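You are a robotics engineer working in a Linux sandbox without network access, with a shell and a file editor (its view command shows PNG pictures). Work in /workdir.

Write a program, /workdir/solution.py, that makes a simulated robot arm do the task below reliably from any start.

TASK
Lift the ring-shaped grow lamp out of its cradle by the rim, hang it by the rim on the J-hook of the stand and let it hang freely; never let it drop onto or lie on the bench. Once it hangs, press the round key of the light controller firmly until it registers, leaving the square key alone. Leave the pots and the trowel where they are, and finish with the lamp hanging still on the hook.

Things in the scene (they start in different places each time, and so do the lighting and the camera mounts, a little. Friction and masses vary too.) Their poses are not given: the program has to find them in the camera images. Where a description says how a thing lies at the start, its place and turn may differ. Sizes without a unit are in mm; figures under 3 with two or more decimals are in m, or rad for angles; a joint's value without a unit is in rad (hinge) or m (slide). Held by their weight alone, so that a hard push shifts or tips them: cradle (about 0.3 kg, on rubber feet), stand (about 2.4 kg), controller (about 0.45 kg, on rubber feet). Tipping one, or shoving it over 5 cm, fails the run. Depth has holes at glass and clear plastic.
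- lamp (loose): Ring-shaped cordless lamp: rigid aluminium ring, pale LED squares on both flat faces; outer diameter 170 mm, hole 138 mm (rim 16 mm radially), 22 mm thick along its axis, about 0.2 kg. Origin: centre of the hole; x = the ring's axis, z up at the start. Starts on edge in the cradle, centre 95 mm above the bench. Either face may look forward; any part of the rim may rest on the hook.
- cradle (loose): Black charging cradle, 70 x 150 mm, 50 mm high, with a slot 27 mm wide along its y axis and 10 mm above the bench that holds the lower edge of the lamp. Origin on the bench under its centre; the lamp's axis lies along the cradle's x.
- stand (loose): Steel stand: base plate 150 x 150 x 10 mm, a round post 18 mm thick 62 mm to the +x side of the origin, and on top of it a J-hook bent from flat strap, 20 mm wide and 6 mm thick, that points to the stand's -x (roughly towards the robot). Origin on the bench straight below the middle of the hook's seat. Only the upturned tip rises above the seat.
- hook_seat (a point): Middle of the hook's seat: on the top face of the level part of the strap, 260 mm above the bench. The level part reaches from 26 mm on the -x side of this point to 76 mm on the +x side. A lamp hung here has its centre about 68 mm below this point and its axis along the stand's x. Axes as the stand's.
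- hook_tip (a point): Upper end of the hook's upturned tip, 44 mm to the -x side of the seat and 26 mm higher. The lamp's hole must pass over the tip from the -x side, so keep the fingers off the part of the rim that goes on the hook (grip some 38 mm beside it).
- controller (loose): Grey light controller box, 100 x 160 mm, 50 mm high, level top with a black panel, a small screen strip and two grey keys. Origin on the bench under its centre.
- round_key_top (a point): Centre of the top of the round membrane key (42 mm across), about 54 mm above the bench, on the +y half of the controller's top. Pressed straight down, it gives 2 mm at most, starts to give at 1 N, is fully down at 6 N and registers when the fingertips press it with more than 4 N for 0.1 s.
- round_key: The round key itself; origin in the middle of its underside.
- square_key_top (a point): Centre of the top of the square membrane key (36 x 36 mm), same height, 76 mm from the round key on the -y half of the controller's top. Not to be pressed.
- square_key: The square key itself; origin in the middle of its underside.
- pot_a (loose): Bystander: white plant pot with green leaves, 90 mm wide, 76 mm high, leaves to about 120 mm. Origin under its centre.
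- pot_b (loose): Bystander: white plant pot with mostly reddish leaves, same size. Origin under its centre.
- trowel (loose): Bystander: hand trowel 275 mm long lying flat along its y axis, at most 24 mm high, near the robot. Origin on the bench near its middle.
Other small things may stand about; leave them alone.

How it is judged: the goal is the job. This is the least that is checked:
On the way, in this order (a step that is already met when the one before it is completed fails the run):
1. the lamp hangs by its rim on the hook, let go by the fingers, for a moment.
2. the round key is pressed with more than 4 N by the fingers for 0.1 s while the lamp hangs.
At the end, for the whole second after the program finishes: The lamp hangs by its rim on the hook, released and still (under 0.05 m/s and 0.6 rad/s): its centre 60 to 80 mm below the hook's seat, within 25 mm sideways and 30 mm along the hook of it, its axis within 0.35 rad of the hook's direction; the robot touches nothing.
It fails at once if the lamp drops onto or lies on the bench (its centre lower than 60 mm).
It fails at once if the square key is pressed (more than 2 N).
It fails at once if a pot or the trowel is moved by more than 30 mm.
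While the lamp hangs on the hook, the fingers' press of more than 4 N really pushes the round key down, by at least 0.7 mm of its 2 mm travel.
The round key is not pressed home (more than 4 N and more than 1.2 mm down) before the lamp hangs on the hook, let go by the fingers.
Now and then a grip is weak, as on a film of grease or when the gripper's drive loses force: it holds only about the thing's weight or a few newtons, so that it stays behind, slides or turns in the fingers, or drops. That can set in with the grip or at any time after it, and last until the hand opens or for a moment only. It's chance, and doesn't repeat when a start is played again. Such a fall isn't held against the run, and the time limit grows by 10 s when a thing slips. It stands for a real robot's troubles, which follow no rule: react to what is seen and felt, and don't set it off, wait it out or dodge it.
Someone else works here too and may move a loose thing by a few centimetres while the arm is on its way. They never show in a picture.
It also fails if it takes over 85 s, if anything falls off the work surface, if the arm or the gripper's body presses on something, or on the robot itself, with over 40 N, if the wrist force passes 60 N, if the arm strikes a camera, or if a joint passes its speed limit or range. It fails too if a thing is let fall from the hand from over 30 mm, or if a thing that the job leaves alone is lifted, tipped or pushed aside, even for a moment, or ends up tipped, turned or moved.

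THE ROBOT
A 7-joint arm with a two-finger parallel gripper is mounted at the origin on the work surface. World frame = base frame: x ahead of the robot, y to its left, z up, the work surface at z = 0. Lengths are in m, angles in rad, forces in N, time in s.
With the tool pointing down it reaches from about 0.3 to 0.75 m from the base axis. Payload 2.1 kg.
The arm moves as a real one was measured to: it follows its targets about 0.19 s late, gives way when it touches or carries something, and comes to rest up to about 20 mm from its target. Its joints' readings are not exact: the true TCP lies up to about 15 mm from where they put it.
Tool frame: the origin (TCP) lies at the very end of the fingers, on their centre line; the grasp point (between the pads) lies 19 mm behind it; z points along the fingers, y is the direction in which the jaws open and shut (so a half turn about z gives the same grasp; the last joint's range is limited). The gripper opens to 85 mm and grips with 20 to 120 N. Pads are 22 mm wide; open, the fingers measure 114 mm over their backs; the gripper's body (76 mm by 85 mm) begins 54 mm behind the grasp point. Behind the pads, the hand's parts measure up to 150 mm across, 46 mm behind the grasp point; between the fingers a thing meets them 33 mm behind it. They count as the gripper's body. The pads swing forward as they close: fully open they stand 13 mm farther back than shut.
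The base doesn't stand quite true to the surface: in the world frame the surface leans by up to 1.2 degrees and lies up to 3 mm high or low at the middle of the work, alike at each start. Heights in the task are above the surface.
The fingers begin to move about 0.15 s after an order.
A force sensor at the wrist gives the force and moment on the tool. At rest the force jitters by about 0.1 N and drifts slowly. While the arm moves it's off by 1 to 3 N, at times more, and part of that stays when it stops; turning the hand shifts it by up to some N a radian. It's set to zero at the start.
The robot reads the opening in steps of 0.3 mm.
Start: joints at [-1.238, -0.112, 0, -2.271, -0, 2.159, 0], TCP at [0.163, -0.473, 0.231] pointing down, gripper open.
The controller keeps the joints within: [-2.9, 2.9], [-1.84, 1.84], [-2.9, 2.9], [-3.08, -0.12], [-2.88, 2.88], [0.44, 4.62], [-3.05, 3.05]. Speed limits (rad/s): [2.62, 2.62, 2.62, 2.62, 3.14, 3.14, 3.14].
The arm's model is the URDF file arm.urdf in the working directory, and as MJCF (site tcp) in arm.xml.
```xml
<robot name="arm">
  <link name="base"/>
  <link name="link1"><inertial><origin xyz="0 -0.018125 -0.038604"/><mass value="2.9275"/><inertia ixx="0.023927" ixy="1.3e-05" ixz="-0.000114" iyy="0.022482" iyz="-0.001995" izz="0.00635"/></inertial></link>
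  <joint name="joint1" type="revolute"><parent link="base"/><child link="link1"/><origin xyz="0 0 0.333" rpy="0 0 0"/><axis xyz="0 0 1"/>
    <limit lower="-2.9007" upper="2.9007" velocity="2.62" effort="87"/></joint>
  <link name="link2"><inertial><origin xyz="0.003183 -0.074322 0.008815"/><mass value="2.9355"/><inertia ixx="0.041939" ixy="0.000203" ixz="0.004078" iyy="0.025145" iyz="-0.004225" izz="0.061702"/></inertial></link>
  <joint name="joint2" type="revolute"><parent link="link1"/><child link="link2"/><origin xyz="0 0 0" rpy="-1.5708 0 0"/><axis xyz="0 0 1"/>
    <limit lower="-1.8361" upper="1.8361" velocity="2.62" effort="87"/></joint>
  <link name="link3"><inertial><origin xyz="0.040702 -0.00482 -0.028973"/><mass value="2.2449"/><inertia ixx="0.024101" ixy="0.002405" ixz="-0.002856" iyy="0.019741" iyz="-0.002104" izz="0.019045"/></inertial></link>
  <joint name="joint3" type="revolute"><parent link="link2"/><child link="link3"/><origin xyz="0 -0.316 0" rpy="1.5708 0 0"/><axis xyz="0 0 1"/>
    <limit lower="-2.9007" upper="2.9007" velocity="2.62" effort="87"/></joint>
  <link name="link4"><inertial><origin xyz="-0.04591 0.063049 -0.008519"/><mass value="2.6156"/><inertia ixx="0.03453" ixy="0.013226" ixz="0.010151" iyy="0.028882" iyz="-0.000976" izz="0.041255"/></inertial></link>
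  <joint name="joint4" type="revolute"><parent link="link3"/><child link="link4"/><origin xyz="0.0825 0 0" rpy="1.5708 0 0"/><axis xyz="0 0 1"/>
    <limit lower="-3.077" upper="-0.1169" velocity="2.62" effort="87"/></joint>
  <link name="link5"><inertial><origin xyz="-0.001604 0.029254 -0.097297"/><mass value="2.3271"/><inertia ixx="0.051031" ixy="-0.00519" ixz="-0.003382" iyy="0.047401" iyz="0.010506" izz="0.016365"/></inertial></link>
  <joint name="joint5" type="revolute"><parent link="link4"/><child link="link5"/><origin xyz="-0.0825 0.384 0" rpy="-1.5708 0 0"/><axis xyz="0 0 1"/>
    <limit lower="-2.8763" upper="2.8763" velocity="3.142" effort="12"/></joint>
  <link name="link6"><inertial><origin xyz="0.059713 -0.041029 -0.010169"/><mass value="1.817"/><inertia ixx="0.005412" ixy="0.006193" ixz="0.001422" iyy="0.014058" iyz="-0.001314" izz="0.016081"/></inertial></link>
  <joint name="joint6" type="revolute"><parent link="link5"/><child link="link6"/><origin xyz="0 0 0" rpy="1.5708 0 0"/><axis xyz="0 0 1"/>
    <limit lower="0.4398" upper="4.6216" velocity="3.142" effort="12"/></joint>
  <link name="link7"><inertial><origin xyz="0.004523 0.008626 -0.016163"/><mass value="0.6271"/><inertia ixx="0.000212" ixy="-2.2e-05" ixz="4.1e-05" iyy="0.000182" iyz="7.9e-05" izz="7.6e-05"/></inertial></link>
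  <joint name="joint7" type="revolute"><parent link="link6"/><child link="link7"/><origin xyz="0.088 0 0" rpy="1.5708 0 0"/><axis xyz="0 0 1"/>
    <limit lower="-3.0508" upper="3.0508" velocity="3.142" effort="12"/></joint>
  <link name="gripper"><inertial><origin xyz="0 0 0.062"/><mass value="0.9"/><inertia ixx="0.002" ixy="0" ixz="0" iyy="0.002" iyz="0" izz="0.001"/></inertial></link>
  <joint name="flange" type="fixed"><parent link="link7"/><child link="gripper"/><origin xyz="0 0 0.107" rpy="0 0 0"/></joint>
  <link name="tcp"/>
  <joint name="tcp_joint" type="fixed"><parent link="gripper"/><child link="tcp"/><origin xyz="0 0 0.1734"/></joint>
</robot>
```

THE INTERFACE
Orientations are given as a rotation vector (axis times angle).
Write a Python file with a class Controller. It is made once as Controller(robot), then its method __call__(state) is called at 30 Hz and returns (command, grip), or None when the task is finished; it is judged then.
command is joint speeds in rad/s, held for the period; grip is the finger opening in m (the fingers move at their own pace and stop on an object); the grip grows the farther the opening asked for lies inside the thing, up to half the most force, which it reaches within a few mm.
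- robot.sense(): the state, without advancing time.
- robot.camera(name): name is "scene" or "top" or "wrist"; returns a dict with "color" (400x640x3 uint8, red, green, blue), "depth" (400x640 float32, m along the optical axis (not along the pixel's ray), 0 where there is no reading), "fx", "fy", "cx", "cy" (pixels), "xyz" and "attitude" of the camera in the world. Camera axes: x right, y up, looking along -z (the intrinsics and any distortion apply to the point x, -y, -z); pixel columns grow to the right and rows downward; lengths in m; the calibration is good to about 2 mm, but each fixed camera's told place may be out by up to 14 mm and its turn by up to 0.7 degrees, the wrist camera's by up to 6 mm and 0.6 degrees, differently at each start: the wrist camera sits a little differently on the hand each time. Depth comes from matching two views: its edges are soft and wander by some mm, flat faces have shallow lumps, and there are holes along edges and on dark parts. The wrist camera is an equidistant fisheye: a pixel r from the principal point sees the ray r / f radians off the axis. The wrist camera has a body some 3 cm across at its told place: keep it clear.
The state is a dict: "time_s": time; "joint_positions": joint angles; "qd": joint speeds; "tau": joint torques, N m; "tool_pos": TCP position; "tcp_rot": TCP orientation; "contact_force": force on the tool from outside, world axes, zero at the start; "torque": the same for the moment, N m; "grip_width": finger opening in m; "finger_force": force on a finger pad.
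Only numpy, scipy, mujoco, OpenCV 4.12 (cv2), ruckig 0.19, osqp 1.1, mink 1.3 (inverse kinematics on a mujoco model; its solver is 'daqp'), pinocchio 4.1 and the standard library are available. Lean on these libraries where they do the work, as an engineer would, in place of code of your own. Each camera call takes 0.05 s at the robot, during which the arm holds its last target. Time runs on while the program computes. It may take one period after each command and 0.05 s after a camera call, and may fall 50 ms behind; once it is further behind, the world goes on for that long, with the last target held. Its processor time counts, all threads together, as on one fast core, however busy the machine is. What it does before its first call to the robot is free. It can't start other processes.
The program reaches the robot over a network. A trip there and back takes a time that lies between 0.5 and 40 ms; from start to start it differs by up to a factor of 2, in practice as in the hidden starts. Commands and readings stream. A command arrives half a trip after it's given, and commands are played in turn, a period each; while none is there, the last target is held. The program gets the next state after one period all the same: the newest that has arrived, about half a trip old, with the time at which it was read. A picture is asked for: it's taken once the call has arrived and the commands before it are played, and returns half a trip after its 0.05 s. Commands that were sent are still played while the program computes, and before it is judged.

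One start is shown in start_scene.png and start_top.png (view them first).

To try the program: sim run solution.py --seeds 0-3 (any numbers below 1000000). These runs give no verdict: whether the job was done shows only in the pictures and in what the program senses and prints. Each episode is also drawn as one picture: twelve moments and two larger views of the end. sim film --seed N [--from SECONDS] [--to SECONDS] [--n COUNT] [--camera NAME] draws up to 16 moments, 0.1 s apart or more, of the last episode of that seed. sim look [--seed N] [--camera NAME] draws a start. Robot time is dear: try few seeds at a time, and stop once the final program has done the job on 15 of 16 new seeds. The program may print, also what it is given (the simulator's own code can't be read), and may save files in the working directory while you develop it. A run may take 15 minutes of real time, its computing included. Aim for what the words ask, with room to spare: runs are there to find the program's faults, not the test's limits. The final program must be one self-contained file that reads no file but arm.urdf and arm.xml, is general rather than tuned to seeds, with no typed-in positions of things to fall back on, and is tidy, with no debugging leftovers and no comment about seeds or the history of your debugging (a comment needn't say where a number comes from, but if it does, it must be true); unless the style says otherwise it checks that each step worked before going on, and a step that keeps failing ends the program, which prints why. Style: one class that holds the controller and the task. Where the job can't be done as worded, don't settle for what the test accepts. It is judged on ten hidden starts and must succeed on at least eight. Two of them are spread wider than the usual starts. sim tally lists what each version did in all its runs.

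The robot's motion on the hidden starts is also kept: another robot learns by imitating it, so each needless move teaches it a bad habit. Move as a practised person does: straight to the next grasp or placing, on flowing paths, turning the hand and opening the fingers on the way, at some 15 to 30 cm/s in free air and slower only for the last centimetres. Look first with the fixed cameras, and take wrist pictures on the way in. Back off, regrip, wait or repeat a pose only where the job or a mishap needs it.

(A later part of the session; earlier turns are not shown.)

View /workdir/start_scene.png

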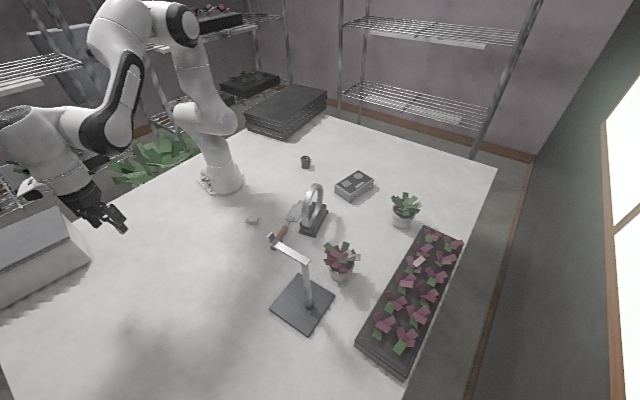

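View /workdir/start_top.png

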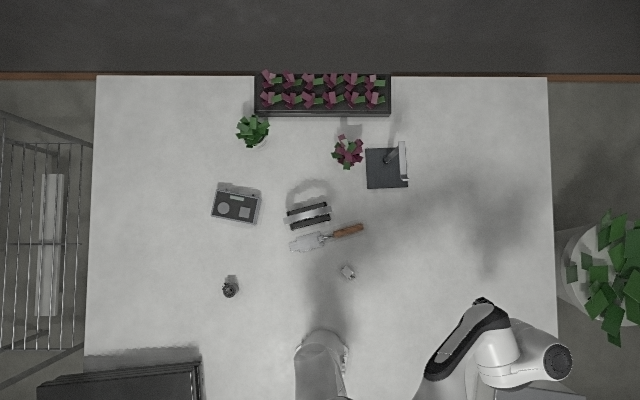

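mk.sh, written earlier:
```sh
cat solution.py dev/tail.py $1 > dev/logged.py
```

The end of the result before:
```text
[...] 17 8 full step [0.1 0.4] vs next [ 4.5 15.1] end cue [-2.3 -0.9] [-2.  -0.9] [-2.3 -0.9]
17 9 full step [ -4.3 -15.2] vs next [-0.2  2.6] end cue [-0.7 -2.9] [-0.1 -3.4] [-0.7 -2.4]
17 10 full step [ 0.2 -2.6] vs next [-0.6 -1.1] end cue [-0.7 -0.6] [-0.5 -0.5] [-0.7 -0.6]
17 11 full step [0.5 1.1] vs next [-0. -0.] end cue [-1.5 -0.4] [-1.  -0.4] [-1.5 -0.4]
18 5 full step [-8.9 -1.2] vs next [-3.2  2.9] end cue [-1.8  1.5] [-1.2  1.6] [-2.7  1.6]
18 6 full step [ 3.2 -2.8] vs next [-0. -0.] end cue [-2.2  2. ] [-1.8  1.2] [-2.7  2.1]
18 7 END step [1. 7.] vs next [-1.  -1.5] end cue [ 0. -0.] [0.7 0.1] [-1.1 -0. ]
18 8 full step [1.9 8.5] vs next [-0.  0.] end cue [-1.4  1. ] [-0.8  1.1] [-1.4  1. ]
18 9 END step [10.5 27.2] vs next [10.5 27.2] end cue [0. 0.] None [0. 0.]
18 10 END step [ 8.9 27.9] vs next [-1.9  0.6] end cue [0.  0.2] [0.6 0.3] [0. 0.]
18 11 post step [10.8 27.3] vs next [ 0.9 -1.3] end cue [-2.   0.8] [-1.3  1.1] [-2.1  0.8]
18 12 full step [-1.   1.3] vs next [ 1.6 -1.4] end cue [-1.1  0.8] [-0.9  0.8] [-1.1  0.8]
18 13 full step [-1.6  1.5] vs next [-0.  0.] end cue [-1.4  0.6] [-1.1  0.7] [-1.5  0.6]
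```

```bash
cd /workdir && md5sum solution.py && OMP_NUM_THREADS=1 python dev/sur.py 4 | head -8; sim run solution.py --seeds 108,117
```

```text
1b082bfa3dbd4429164f130e0973dc20  solution.py
    T [14.083 14.097 14.196 16.271 16.633] argmin [0 2 3] argmax [1 3 2]
    n [12.   12.15 13.5  14.   14.  ] argmin [1 2 0] argmax [3 0 2]
   hs [12.737 13.053 16.366 18.594 18.718] argmin [0 2 3] argmax [1 3 2]
   ls [32.506 32.911 38.05  40.976 40.99 ] argmin [2 3 0] argmax [1 0 3]
   hl [14.344 14.619 18.245 21.858 22.131] argmin [0 3 1] argmax [2 1 3]
   q6 [1.565 1.581 1.772 1.916 1.924] argmin [1 2 0] argmax [3 0 2]
 limj [4. 4. 4. 4. 4.] argmin [0 1 2] argmax [3 2 1]
  lim [0.47  0.483 0.606 0.784 0.806] argmin [1 3 2] argmax [0 2 3]
seed 108: ran (18.71 s)
  peaks (forces smoothed over 0.04 s; joint_speed as a share of its limit): {'wrist_N': 9.53, 'joint_speed': 0.4}; upsets: ['stand was moved 27 mm at 6.9 s']
  printed:
    The lamp is not on the seat; placing it again.
    Done: the round key was pressed and the lamp hangs still on the hook.
seed 117: ran (20.64 s, 0.05 s of it while the program computed)
  peaks (forces smoothed over 0.04 s; joint_speed as a share of its limit): {'wrist_N': 11.26, 'joint_speed': 0.29}; upsets: ['stand was moved 29 mm at 9.3 s']
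  printed:
    The lamp is not on the seat; placing it again.
    Done: the round key was pressed and the lamp hangs still on the hook.
seed 108 drawn, picture: /workdir/pics/film_54_108.png
seed 117 drawn, picture: /workdir/pics/film_54_117.png
2 run
```

View /workdir/pics/film_54_108.png

```bash
cd /workdir && sim run solution.py --seeds 120-123
```

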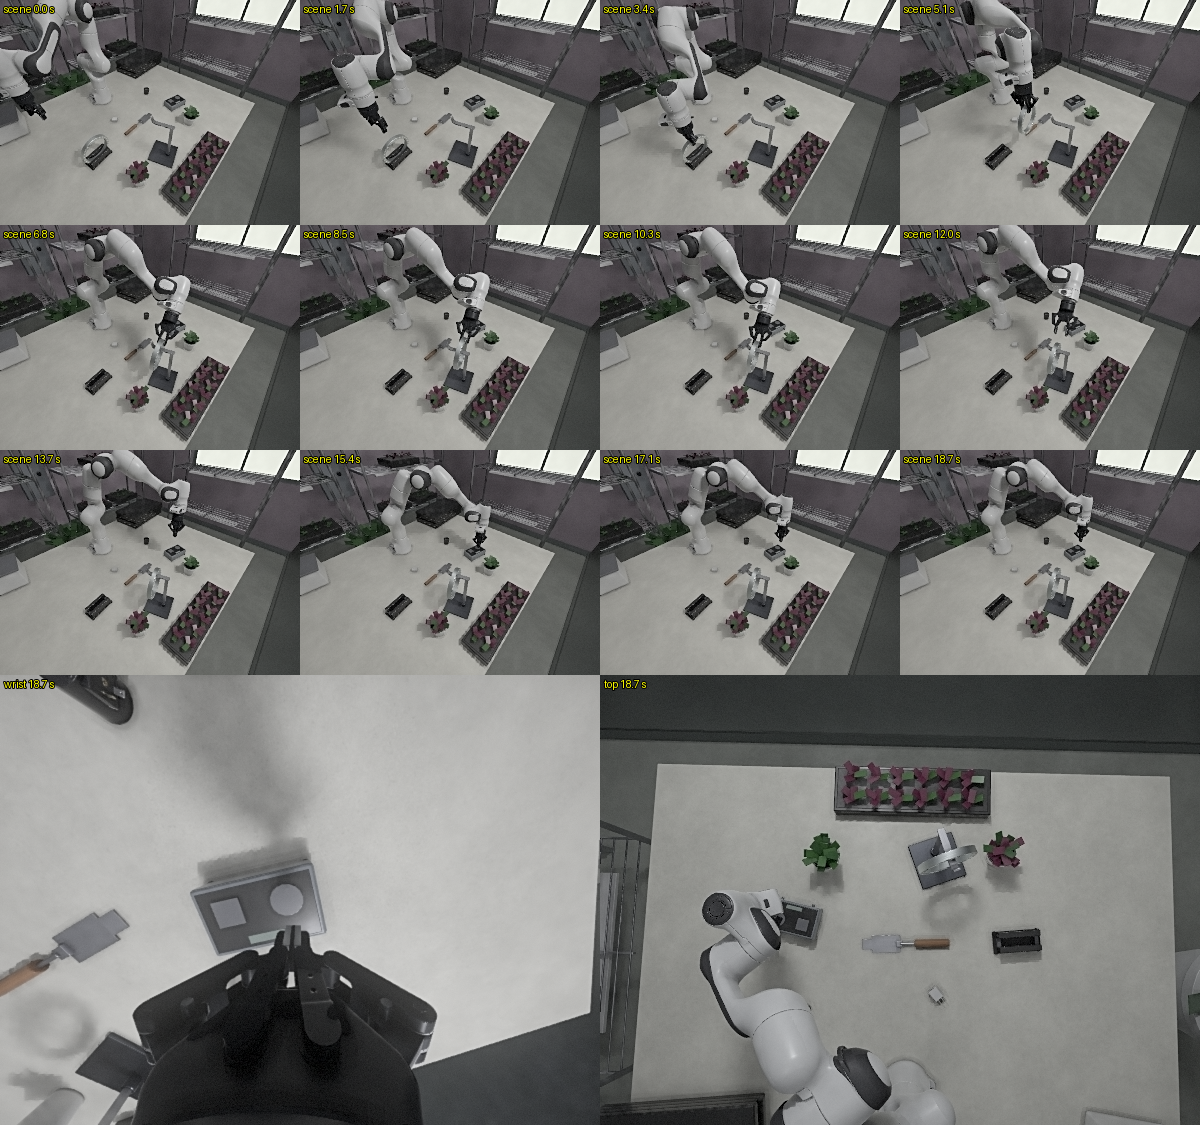

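```text
seed 120: ran (17.37 s, 0.05 s of it while the program computed)
  peaks (forces smoothed over 0.04 s; joint_speed as a share of its limit): {'wrist_N': 10.31, 'joint_speed': 0.32}
  printed:
    Done: the round key was pressed and the lamp hangs still on the hook.
seed 121: ran (18.22 s)
  peaks (forces smoothed over 0.04 s; joint_speed as a share of its limit): {'wrist_N': 9.27, 'joint_speed': 0.35}
  printed:
    Done: the round key was pressed and the lamp hangs still on the hook.
seed 122: ran (16.75 s, 0.05 s of it while the program computed)
  peaks (forces smoothed over 0.04 s; joint_speed as a share of its limit): {'wrist_N': 9.15, 'joint_speed': 0.49}
  printed:
    Done: the round key was pressed and the lamp hangs still on the hook.
seed 123: ran (17.26 s, 0.05 s of it while the program computed)
  peaks (forces smoothed over 0.04 s; joint_speed as a share of its limit): {'wrist_N': 10.93, 'joint_speed': 0.45}; upsets: ['stand was moved 18 mm at 4.4 s']
  printed:
    Done: the round key was pressed and the lamp hangs still on the hook.
seed 120 drawn, picture: /workdir/pics/film_58_120.png
seed 121 drawn, picture: /workdir/pics/film_58_121.png
seed 122 drawn, picture: /workdir/pics/film_58_122.png
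seed 123 drawn, picture: /workdir/pics/film_58_123.png
4 run
```

```bash
cd /workdir && sim run solution.py --seeds 124-127; cat > dev/ends.py <<'E'
import sys,glob,cv2,numpy as np
rows=[]
for s in range(int(sys.argv[1]),int(sys.argv[2])+1):
    im=cv2.imread(sorted(glob.glob(f'pics/film_*_{s}.png'))[-1])
    a=np.vstack([im[0:225,0:300],im[450:675,900:1200]]);r=np.hstack([a,im[675:1125,130:470],im[675:1125,680:1140]])
    cv2.putText(r,str(s),(660,40),0,1,(0,255,255),2);rows.append(r)
cv2.imwrite('dev/o.png',np.vstack([np.hstack(rows[i:i+2]) for i in range(0,len(rows),2)]))
E
python dev/ends.py 120 127
```

View /workdir/dev/o.png

```text
seed 124: ran (17.77 s, 0.07 s of it while the program computed)
  peaks (forces smoothed over 0.04 s; joint_speed as a share of its limit): {'wrist_N': 10.62, 'joint_speed': 0.38}
  printed:
    Done: the round key was pressed and the lamp hangs still on the hook.
seed 125: ran (21.36 s, 0.05 s of it while the program computed)
  peaks (forces smoothed over 0.04 s; joint_speed as a share of its limit): {'wrist_N': 11.21, 'joint_speed': 0.31}; upsets: ['stand was moved 32 mm at 9.5 s']
  printed:
    The lamp is not on the seat; placing it again.
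    Done: the round key was pressed and the lamp hangs still on the hook.
seed 126: ran (19.27 s, 0.05 s of it while the program computed)
  peaks (forces smoothed over 0.04 s; joint_speed as a share of its limit): {'wrist_N': 8.8, 'joint_speed': 0.45}
  printed:
    Done: the round key was pressed and the lamp hangs still on the hook.
seed 127: ran (19.22 s, 0.05 s of it while the program computed)
  peaks (forces smoothed over 0.04 s; joint_speed as a share of its limit): {'wrist_N': 9.77, 'joint_speed': 0.39}
  printed:
    Done: the round key was pressed and the lamp hangs still on the hook.
seed 124 drawn, picture: /workdir/pics/film_62_124.png
seed 125 drawn, picture: /workdir/pics/film_62_125.png
seed 126 drawn, picture: /workdir/pics/film_62_126.png
seed 127 drawn, picture: /workdir/pics/film_62_127.png
4 run
```

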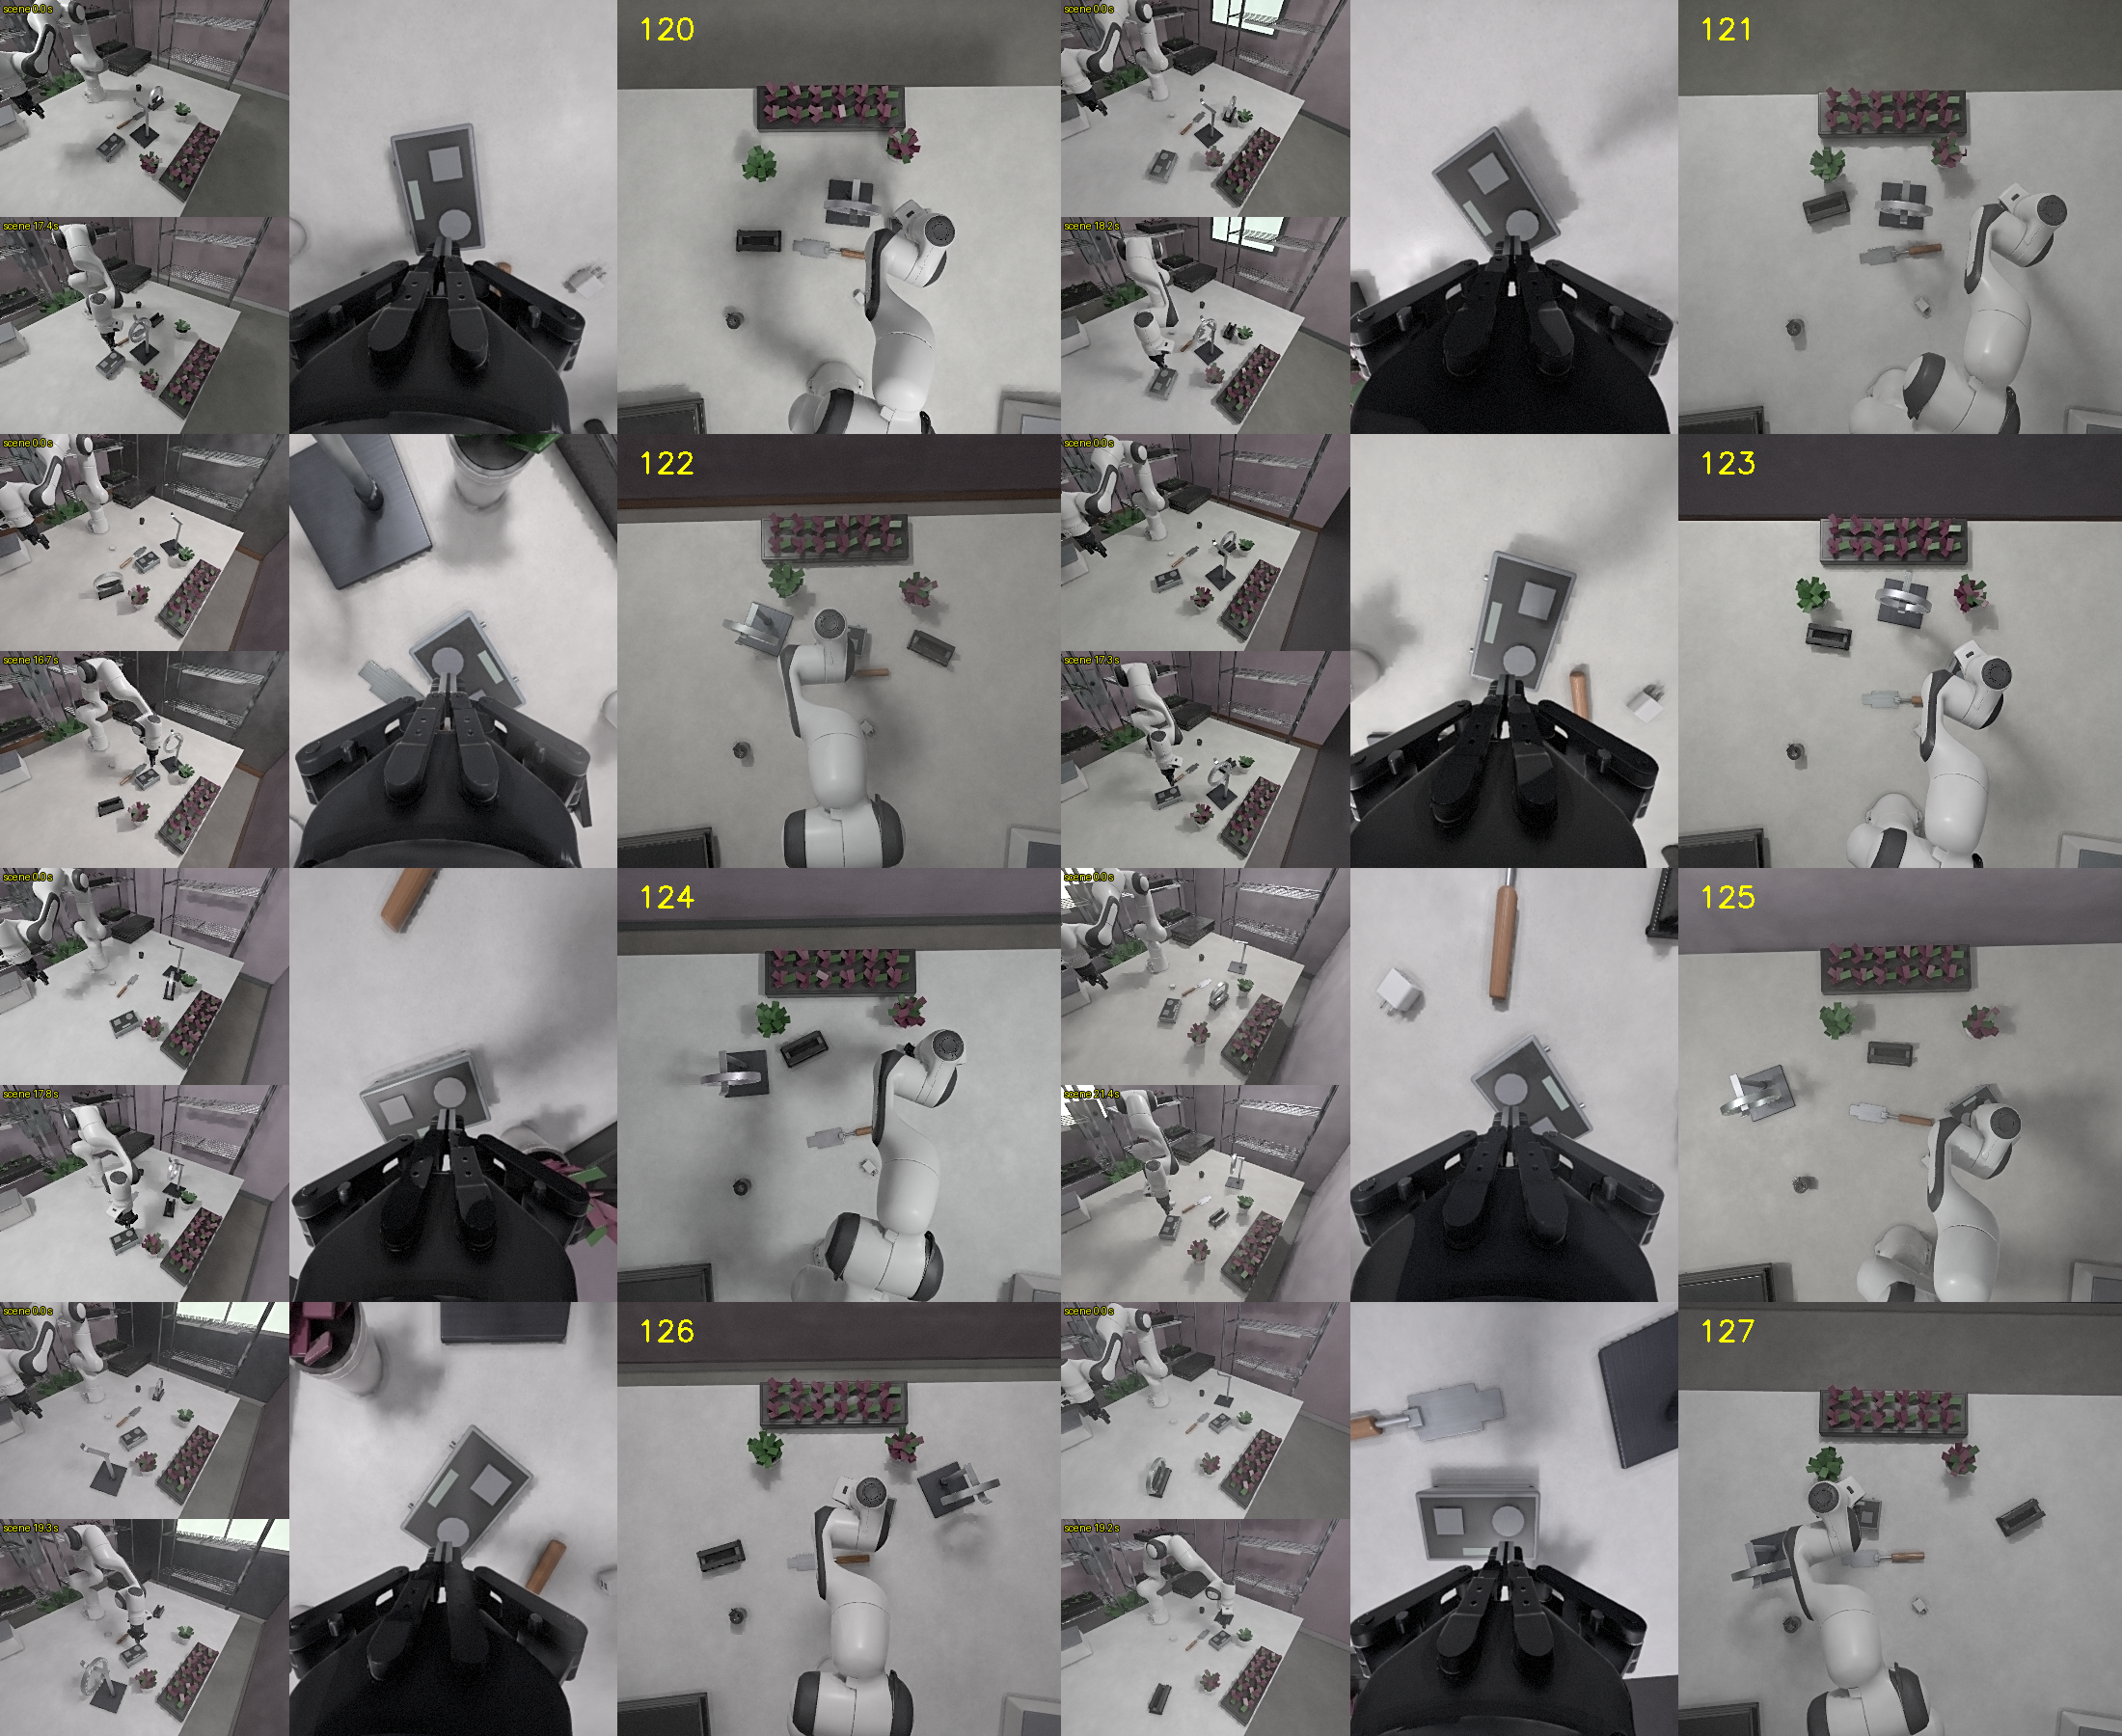

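```bash
cd /workdir && sim run solution.py --seeds 128-131
```

```text
seed 128: ran (17.97 s, 0.05 s of it while the program computed)
  peaks (forces smoothed over 0.04 s; joint_speed as a share of its limit): {'wrist_N': 8.61, 'joint_speed': 0.34}
  printed:
    Done: the round key was pressed and the lamp hangs still on the hook.
seed 129: ran (17.83 s, 0.05 s of it while the program computed)
  peaks (forces smoothed over 0.04 s; joint_speed as a share of its limit): {'wrist_N': 9.85, 'joint_speed': 0.44}
  printed:
    Done: the round key was pressed and the lamp hangs still on the hook.
seed 130: ran (21.57 s, 0.06 s of it while the program computed)
  peaks (forces smoothed over 0.04 s; joint_speed as a share of its limit): {'wrist_N': 9.45, 'joint_speed': 0.38}; upsets: ['stand was moved 34 mm at 10.5 s']
  printed:
    The lamp is not on the seat; placing it again.
    Done: the round key was pressed and the lamp hangs still on the hook.
seed 131: ran (20.84 s)
  peaks (forces smoothed over 0.04 s; joint_speed as a share of its limit): {'wrist_N': 9.47, 'joint_speed': 0.43}
  printed:
    The lamp is not on the seat; placing it again.
    The lamp is not on the seat; placing it again.
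    Done: the round key was pressed and the lamp hangs still on the hook.
seed 128 drawn, picture: /workdir/pics/film_66_128.png
seed 129 drawn, picture: /workdir/pics/film_66_129.png
seed 130 drawn, picture: /workdir/pics/film_66_130.png
seed 131 drawn, picture: /workdir/pics/film_66_131.png
4 run
```

```bash
cd /workdir && sim film --seed 131 --from 6 --to 14.5 --n 16 --camera wrist
```

View /workdir/pics/film_66_131.png

View /workdir/pics/part_7_131.png

```text
picture: /workdir/pics/part_7_131.png
```

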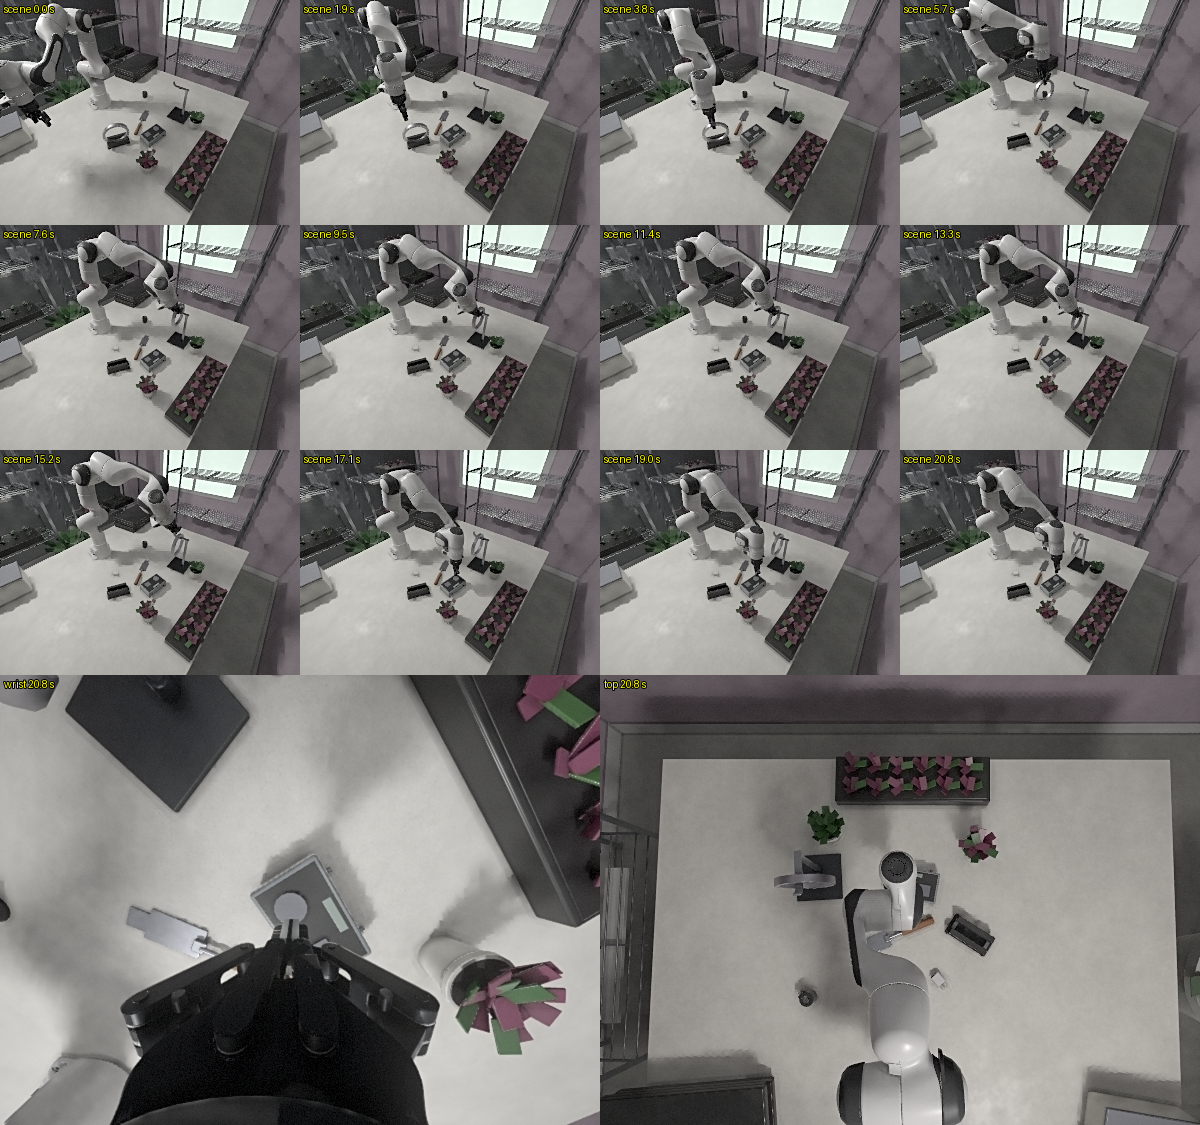

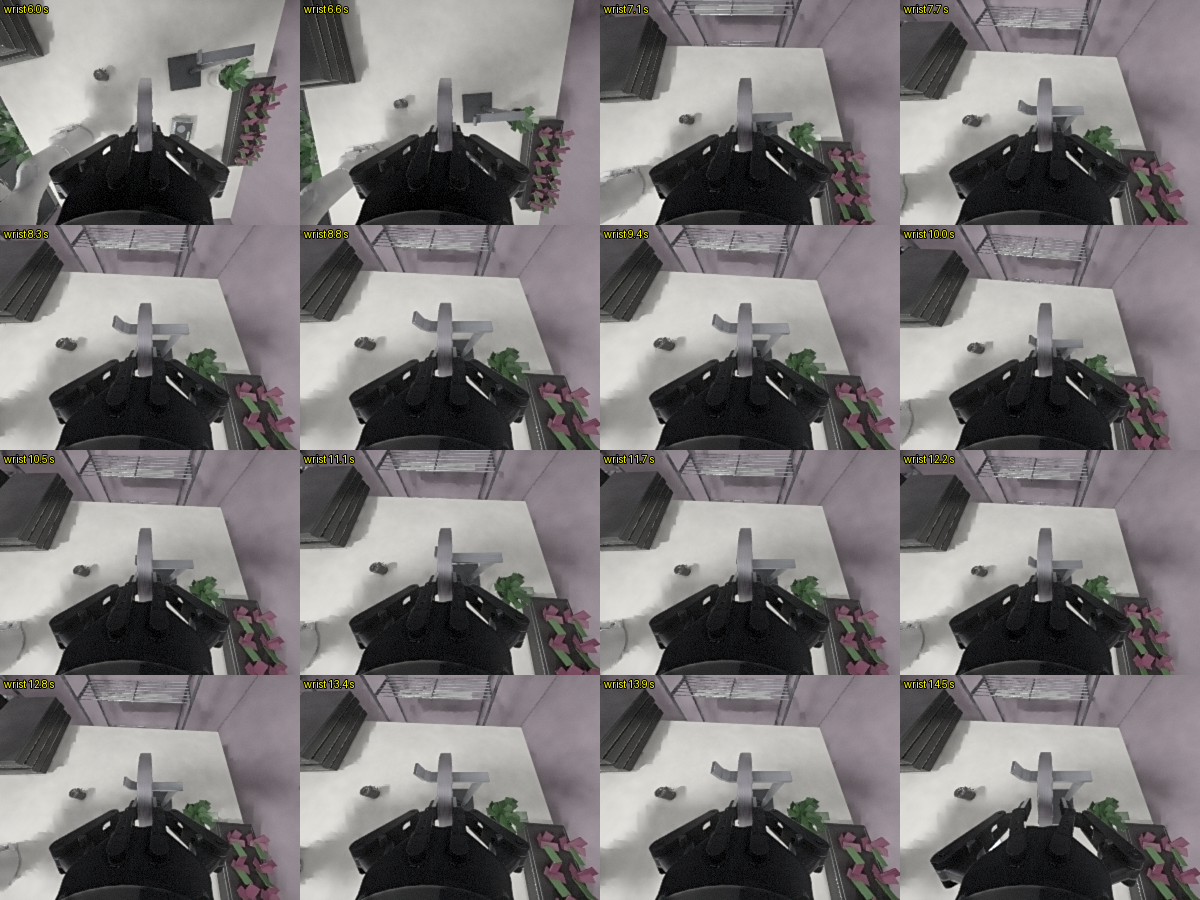

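```bash
cd /workdir && sh dev/mk.sh && sim run dev/logged.py --seeds 131 && python dev/an.py 19 | sed -n 8,60p
```

```text
seed 131: ran (15.99 s)
  peaks (forces smoothed over 0.04 s; joint_speed as a share of its limit): {'wrist_N': 9.99, 'joint_speed': 0.43}
  printed:
    Done: the round key was pressed and the lamp hangs still on the hook.
    log 19
seed 131 drawn, picture: /workdir/pics/film_67_131.png
1 run
2.57 pick_lamp:321 [ 0.4184 -0.2081  0.1627]
2.57     see_lamp #4 wrist 0.000 [ 0.4202 -0.2022  0.0944]  -34
2.84 pick_lamp:323 close_on_rim:335 [ 0.4187 -0.2006  0.1445]
2.84     see_hook #5 top 0.012 [0.5674 0.2866 0.2637]    2
2.84     see_key #5 top 0.028 [0.5707 0.0242 0.0544]   -9
3.22 pick_lamp:323 close_on_rim:337 [ 0.4212 -0.2024  0.1457]
3.28 pick_lamp:328 [ 0.4215 -0.2025  0.1462]
4.02 hang_lamp:349 thread_lamp:355 transit:670 [ 0.4195 -0.201   0.1969]
5.12 hang_lamp:349 thread_lamp:355 transit:671 [ 0.4173 -0.0459  0.3041]
5.92 hang_lamp:349 thread_lamp:357 approach:685 [0.4169 0.153  0.319 ]
6.12     see_held_lamp #6 wrist 0.012 [ 0.0017 -0.0005  0.0514]  -90 centre in tool [-0.0021  0.0017  0.0514]
6.12     see_hook #6 wrist 0.012 [0.574  0.2861 0.2674]    2 lamp in hook [-0.1475 -0.0696  0.0066]
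6.69     see_hook #7 wrist 0.004 [0.5728 0.2877 0.2652]    2 lamp in hook [-0.086   0.0124  0.0003]
6.97 hang_lamp:349 seat_lamp:370 [0.5255 0.2644 0.3095]
7.34 hang_lamp:349 seat_lamp:372 touch:719 [0.57   0.2528 0.3001]
7.44 hang_lamp:349 seat_lamp:372 touch:717 [0.5739 0.2523 0.2911]
7.54 hang_lamp:349 seat_lamp:372 touch:719 [0.5742 0.2535 0.2804]
7.54     see_hook #8 wrist 0.004 [0.5704 0.2874 0.2618]    2 lamp in hook [ 0.0013 -0.0008 -0.0235]
8.76 hang_lamp:350 let_go:394 [0.5728 0.2542 0.2319]
8.76     see_held_lamp #9 wrist 0.008 [ 0.0033 -0.0005  0.0514]  -90 centre in tool [-0.0022  0.0033  0.0514]
8.76     see_hook #9 wrist 0.004 [0.5715 0.2876 0.2615]    3 lamp in hook [-0.0027  0.0006 -0.0686]
9.07 hang_lamp:350 let_go:399 [0.5731 0.2547 0.2314]
9.51 hang_lamp:351 [0.5767 0.251  0.2368]
9.61 press_key:453 transit:671 [0.5793 0.2481 0.2492]
9.61     see_hanging_lamp #10 wrist 0.008 [0.5685 0.2878 0.1929]    2 HUNG
10.62 press_key:454 approach:685 [0.5684 0.1183 0.2808]
10.88     see_key #11 wrist 0.016 [0.5731 0.0185 0.0565]  -11 HUNG
11.46     see_key #12 wrist 0.016 [0.5748 0.0241 0.0565]  -11 HUNG
11.63 press_key:457 touch:719 [0.5701 0.0314 0.1292]
11.77 press_key:457 touch:717 [0.5706 0.0286 0.1117]
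11.87 press_key:457 touch:719 [0.5712 0.0271 0.0986]
11.87     see_key #13 wrist 0.012 [0.5752 0.0261 0.0565]  -11 HUNG
12.88 press_key:458 hold_press:484 [0.5752 0.0255 0.055 ]
13.18 press_key:462 [0.5753 0.0255 0.0551]
14.05 confirm_lamp:498 [0.5826 0.0257 0.1062]
14.05     see_key #14 wrist 0.016 [0.5751 0.0252 0.0563]  -11 HUNG
14.38  [0.5817 0.0257 0.1214]
cpu [(0.0, 0.112), (2.84, 0.063), (14.05, 0.073)]
```

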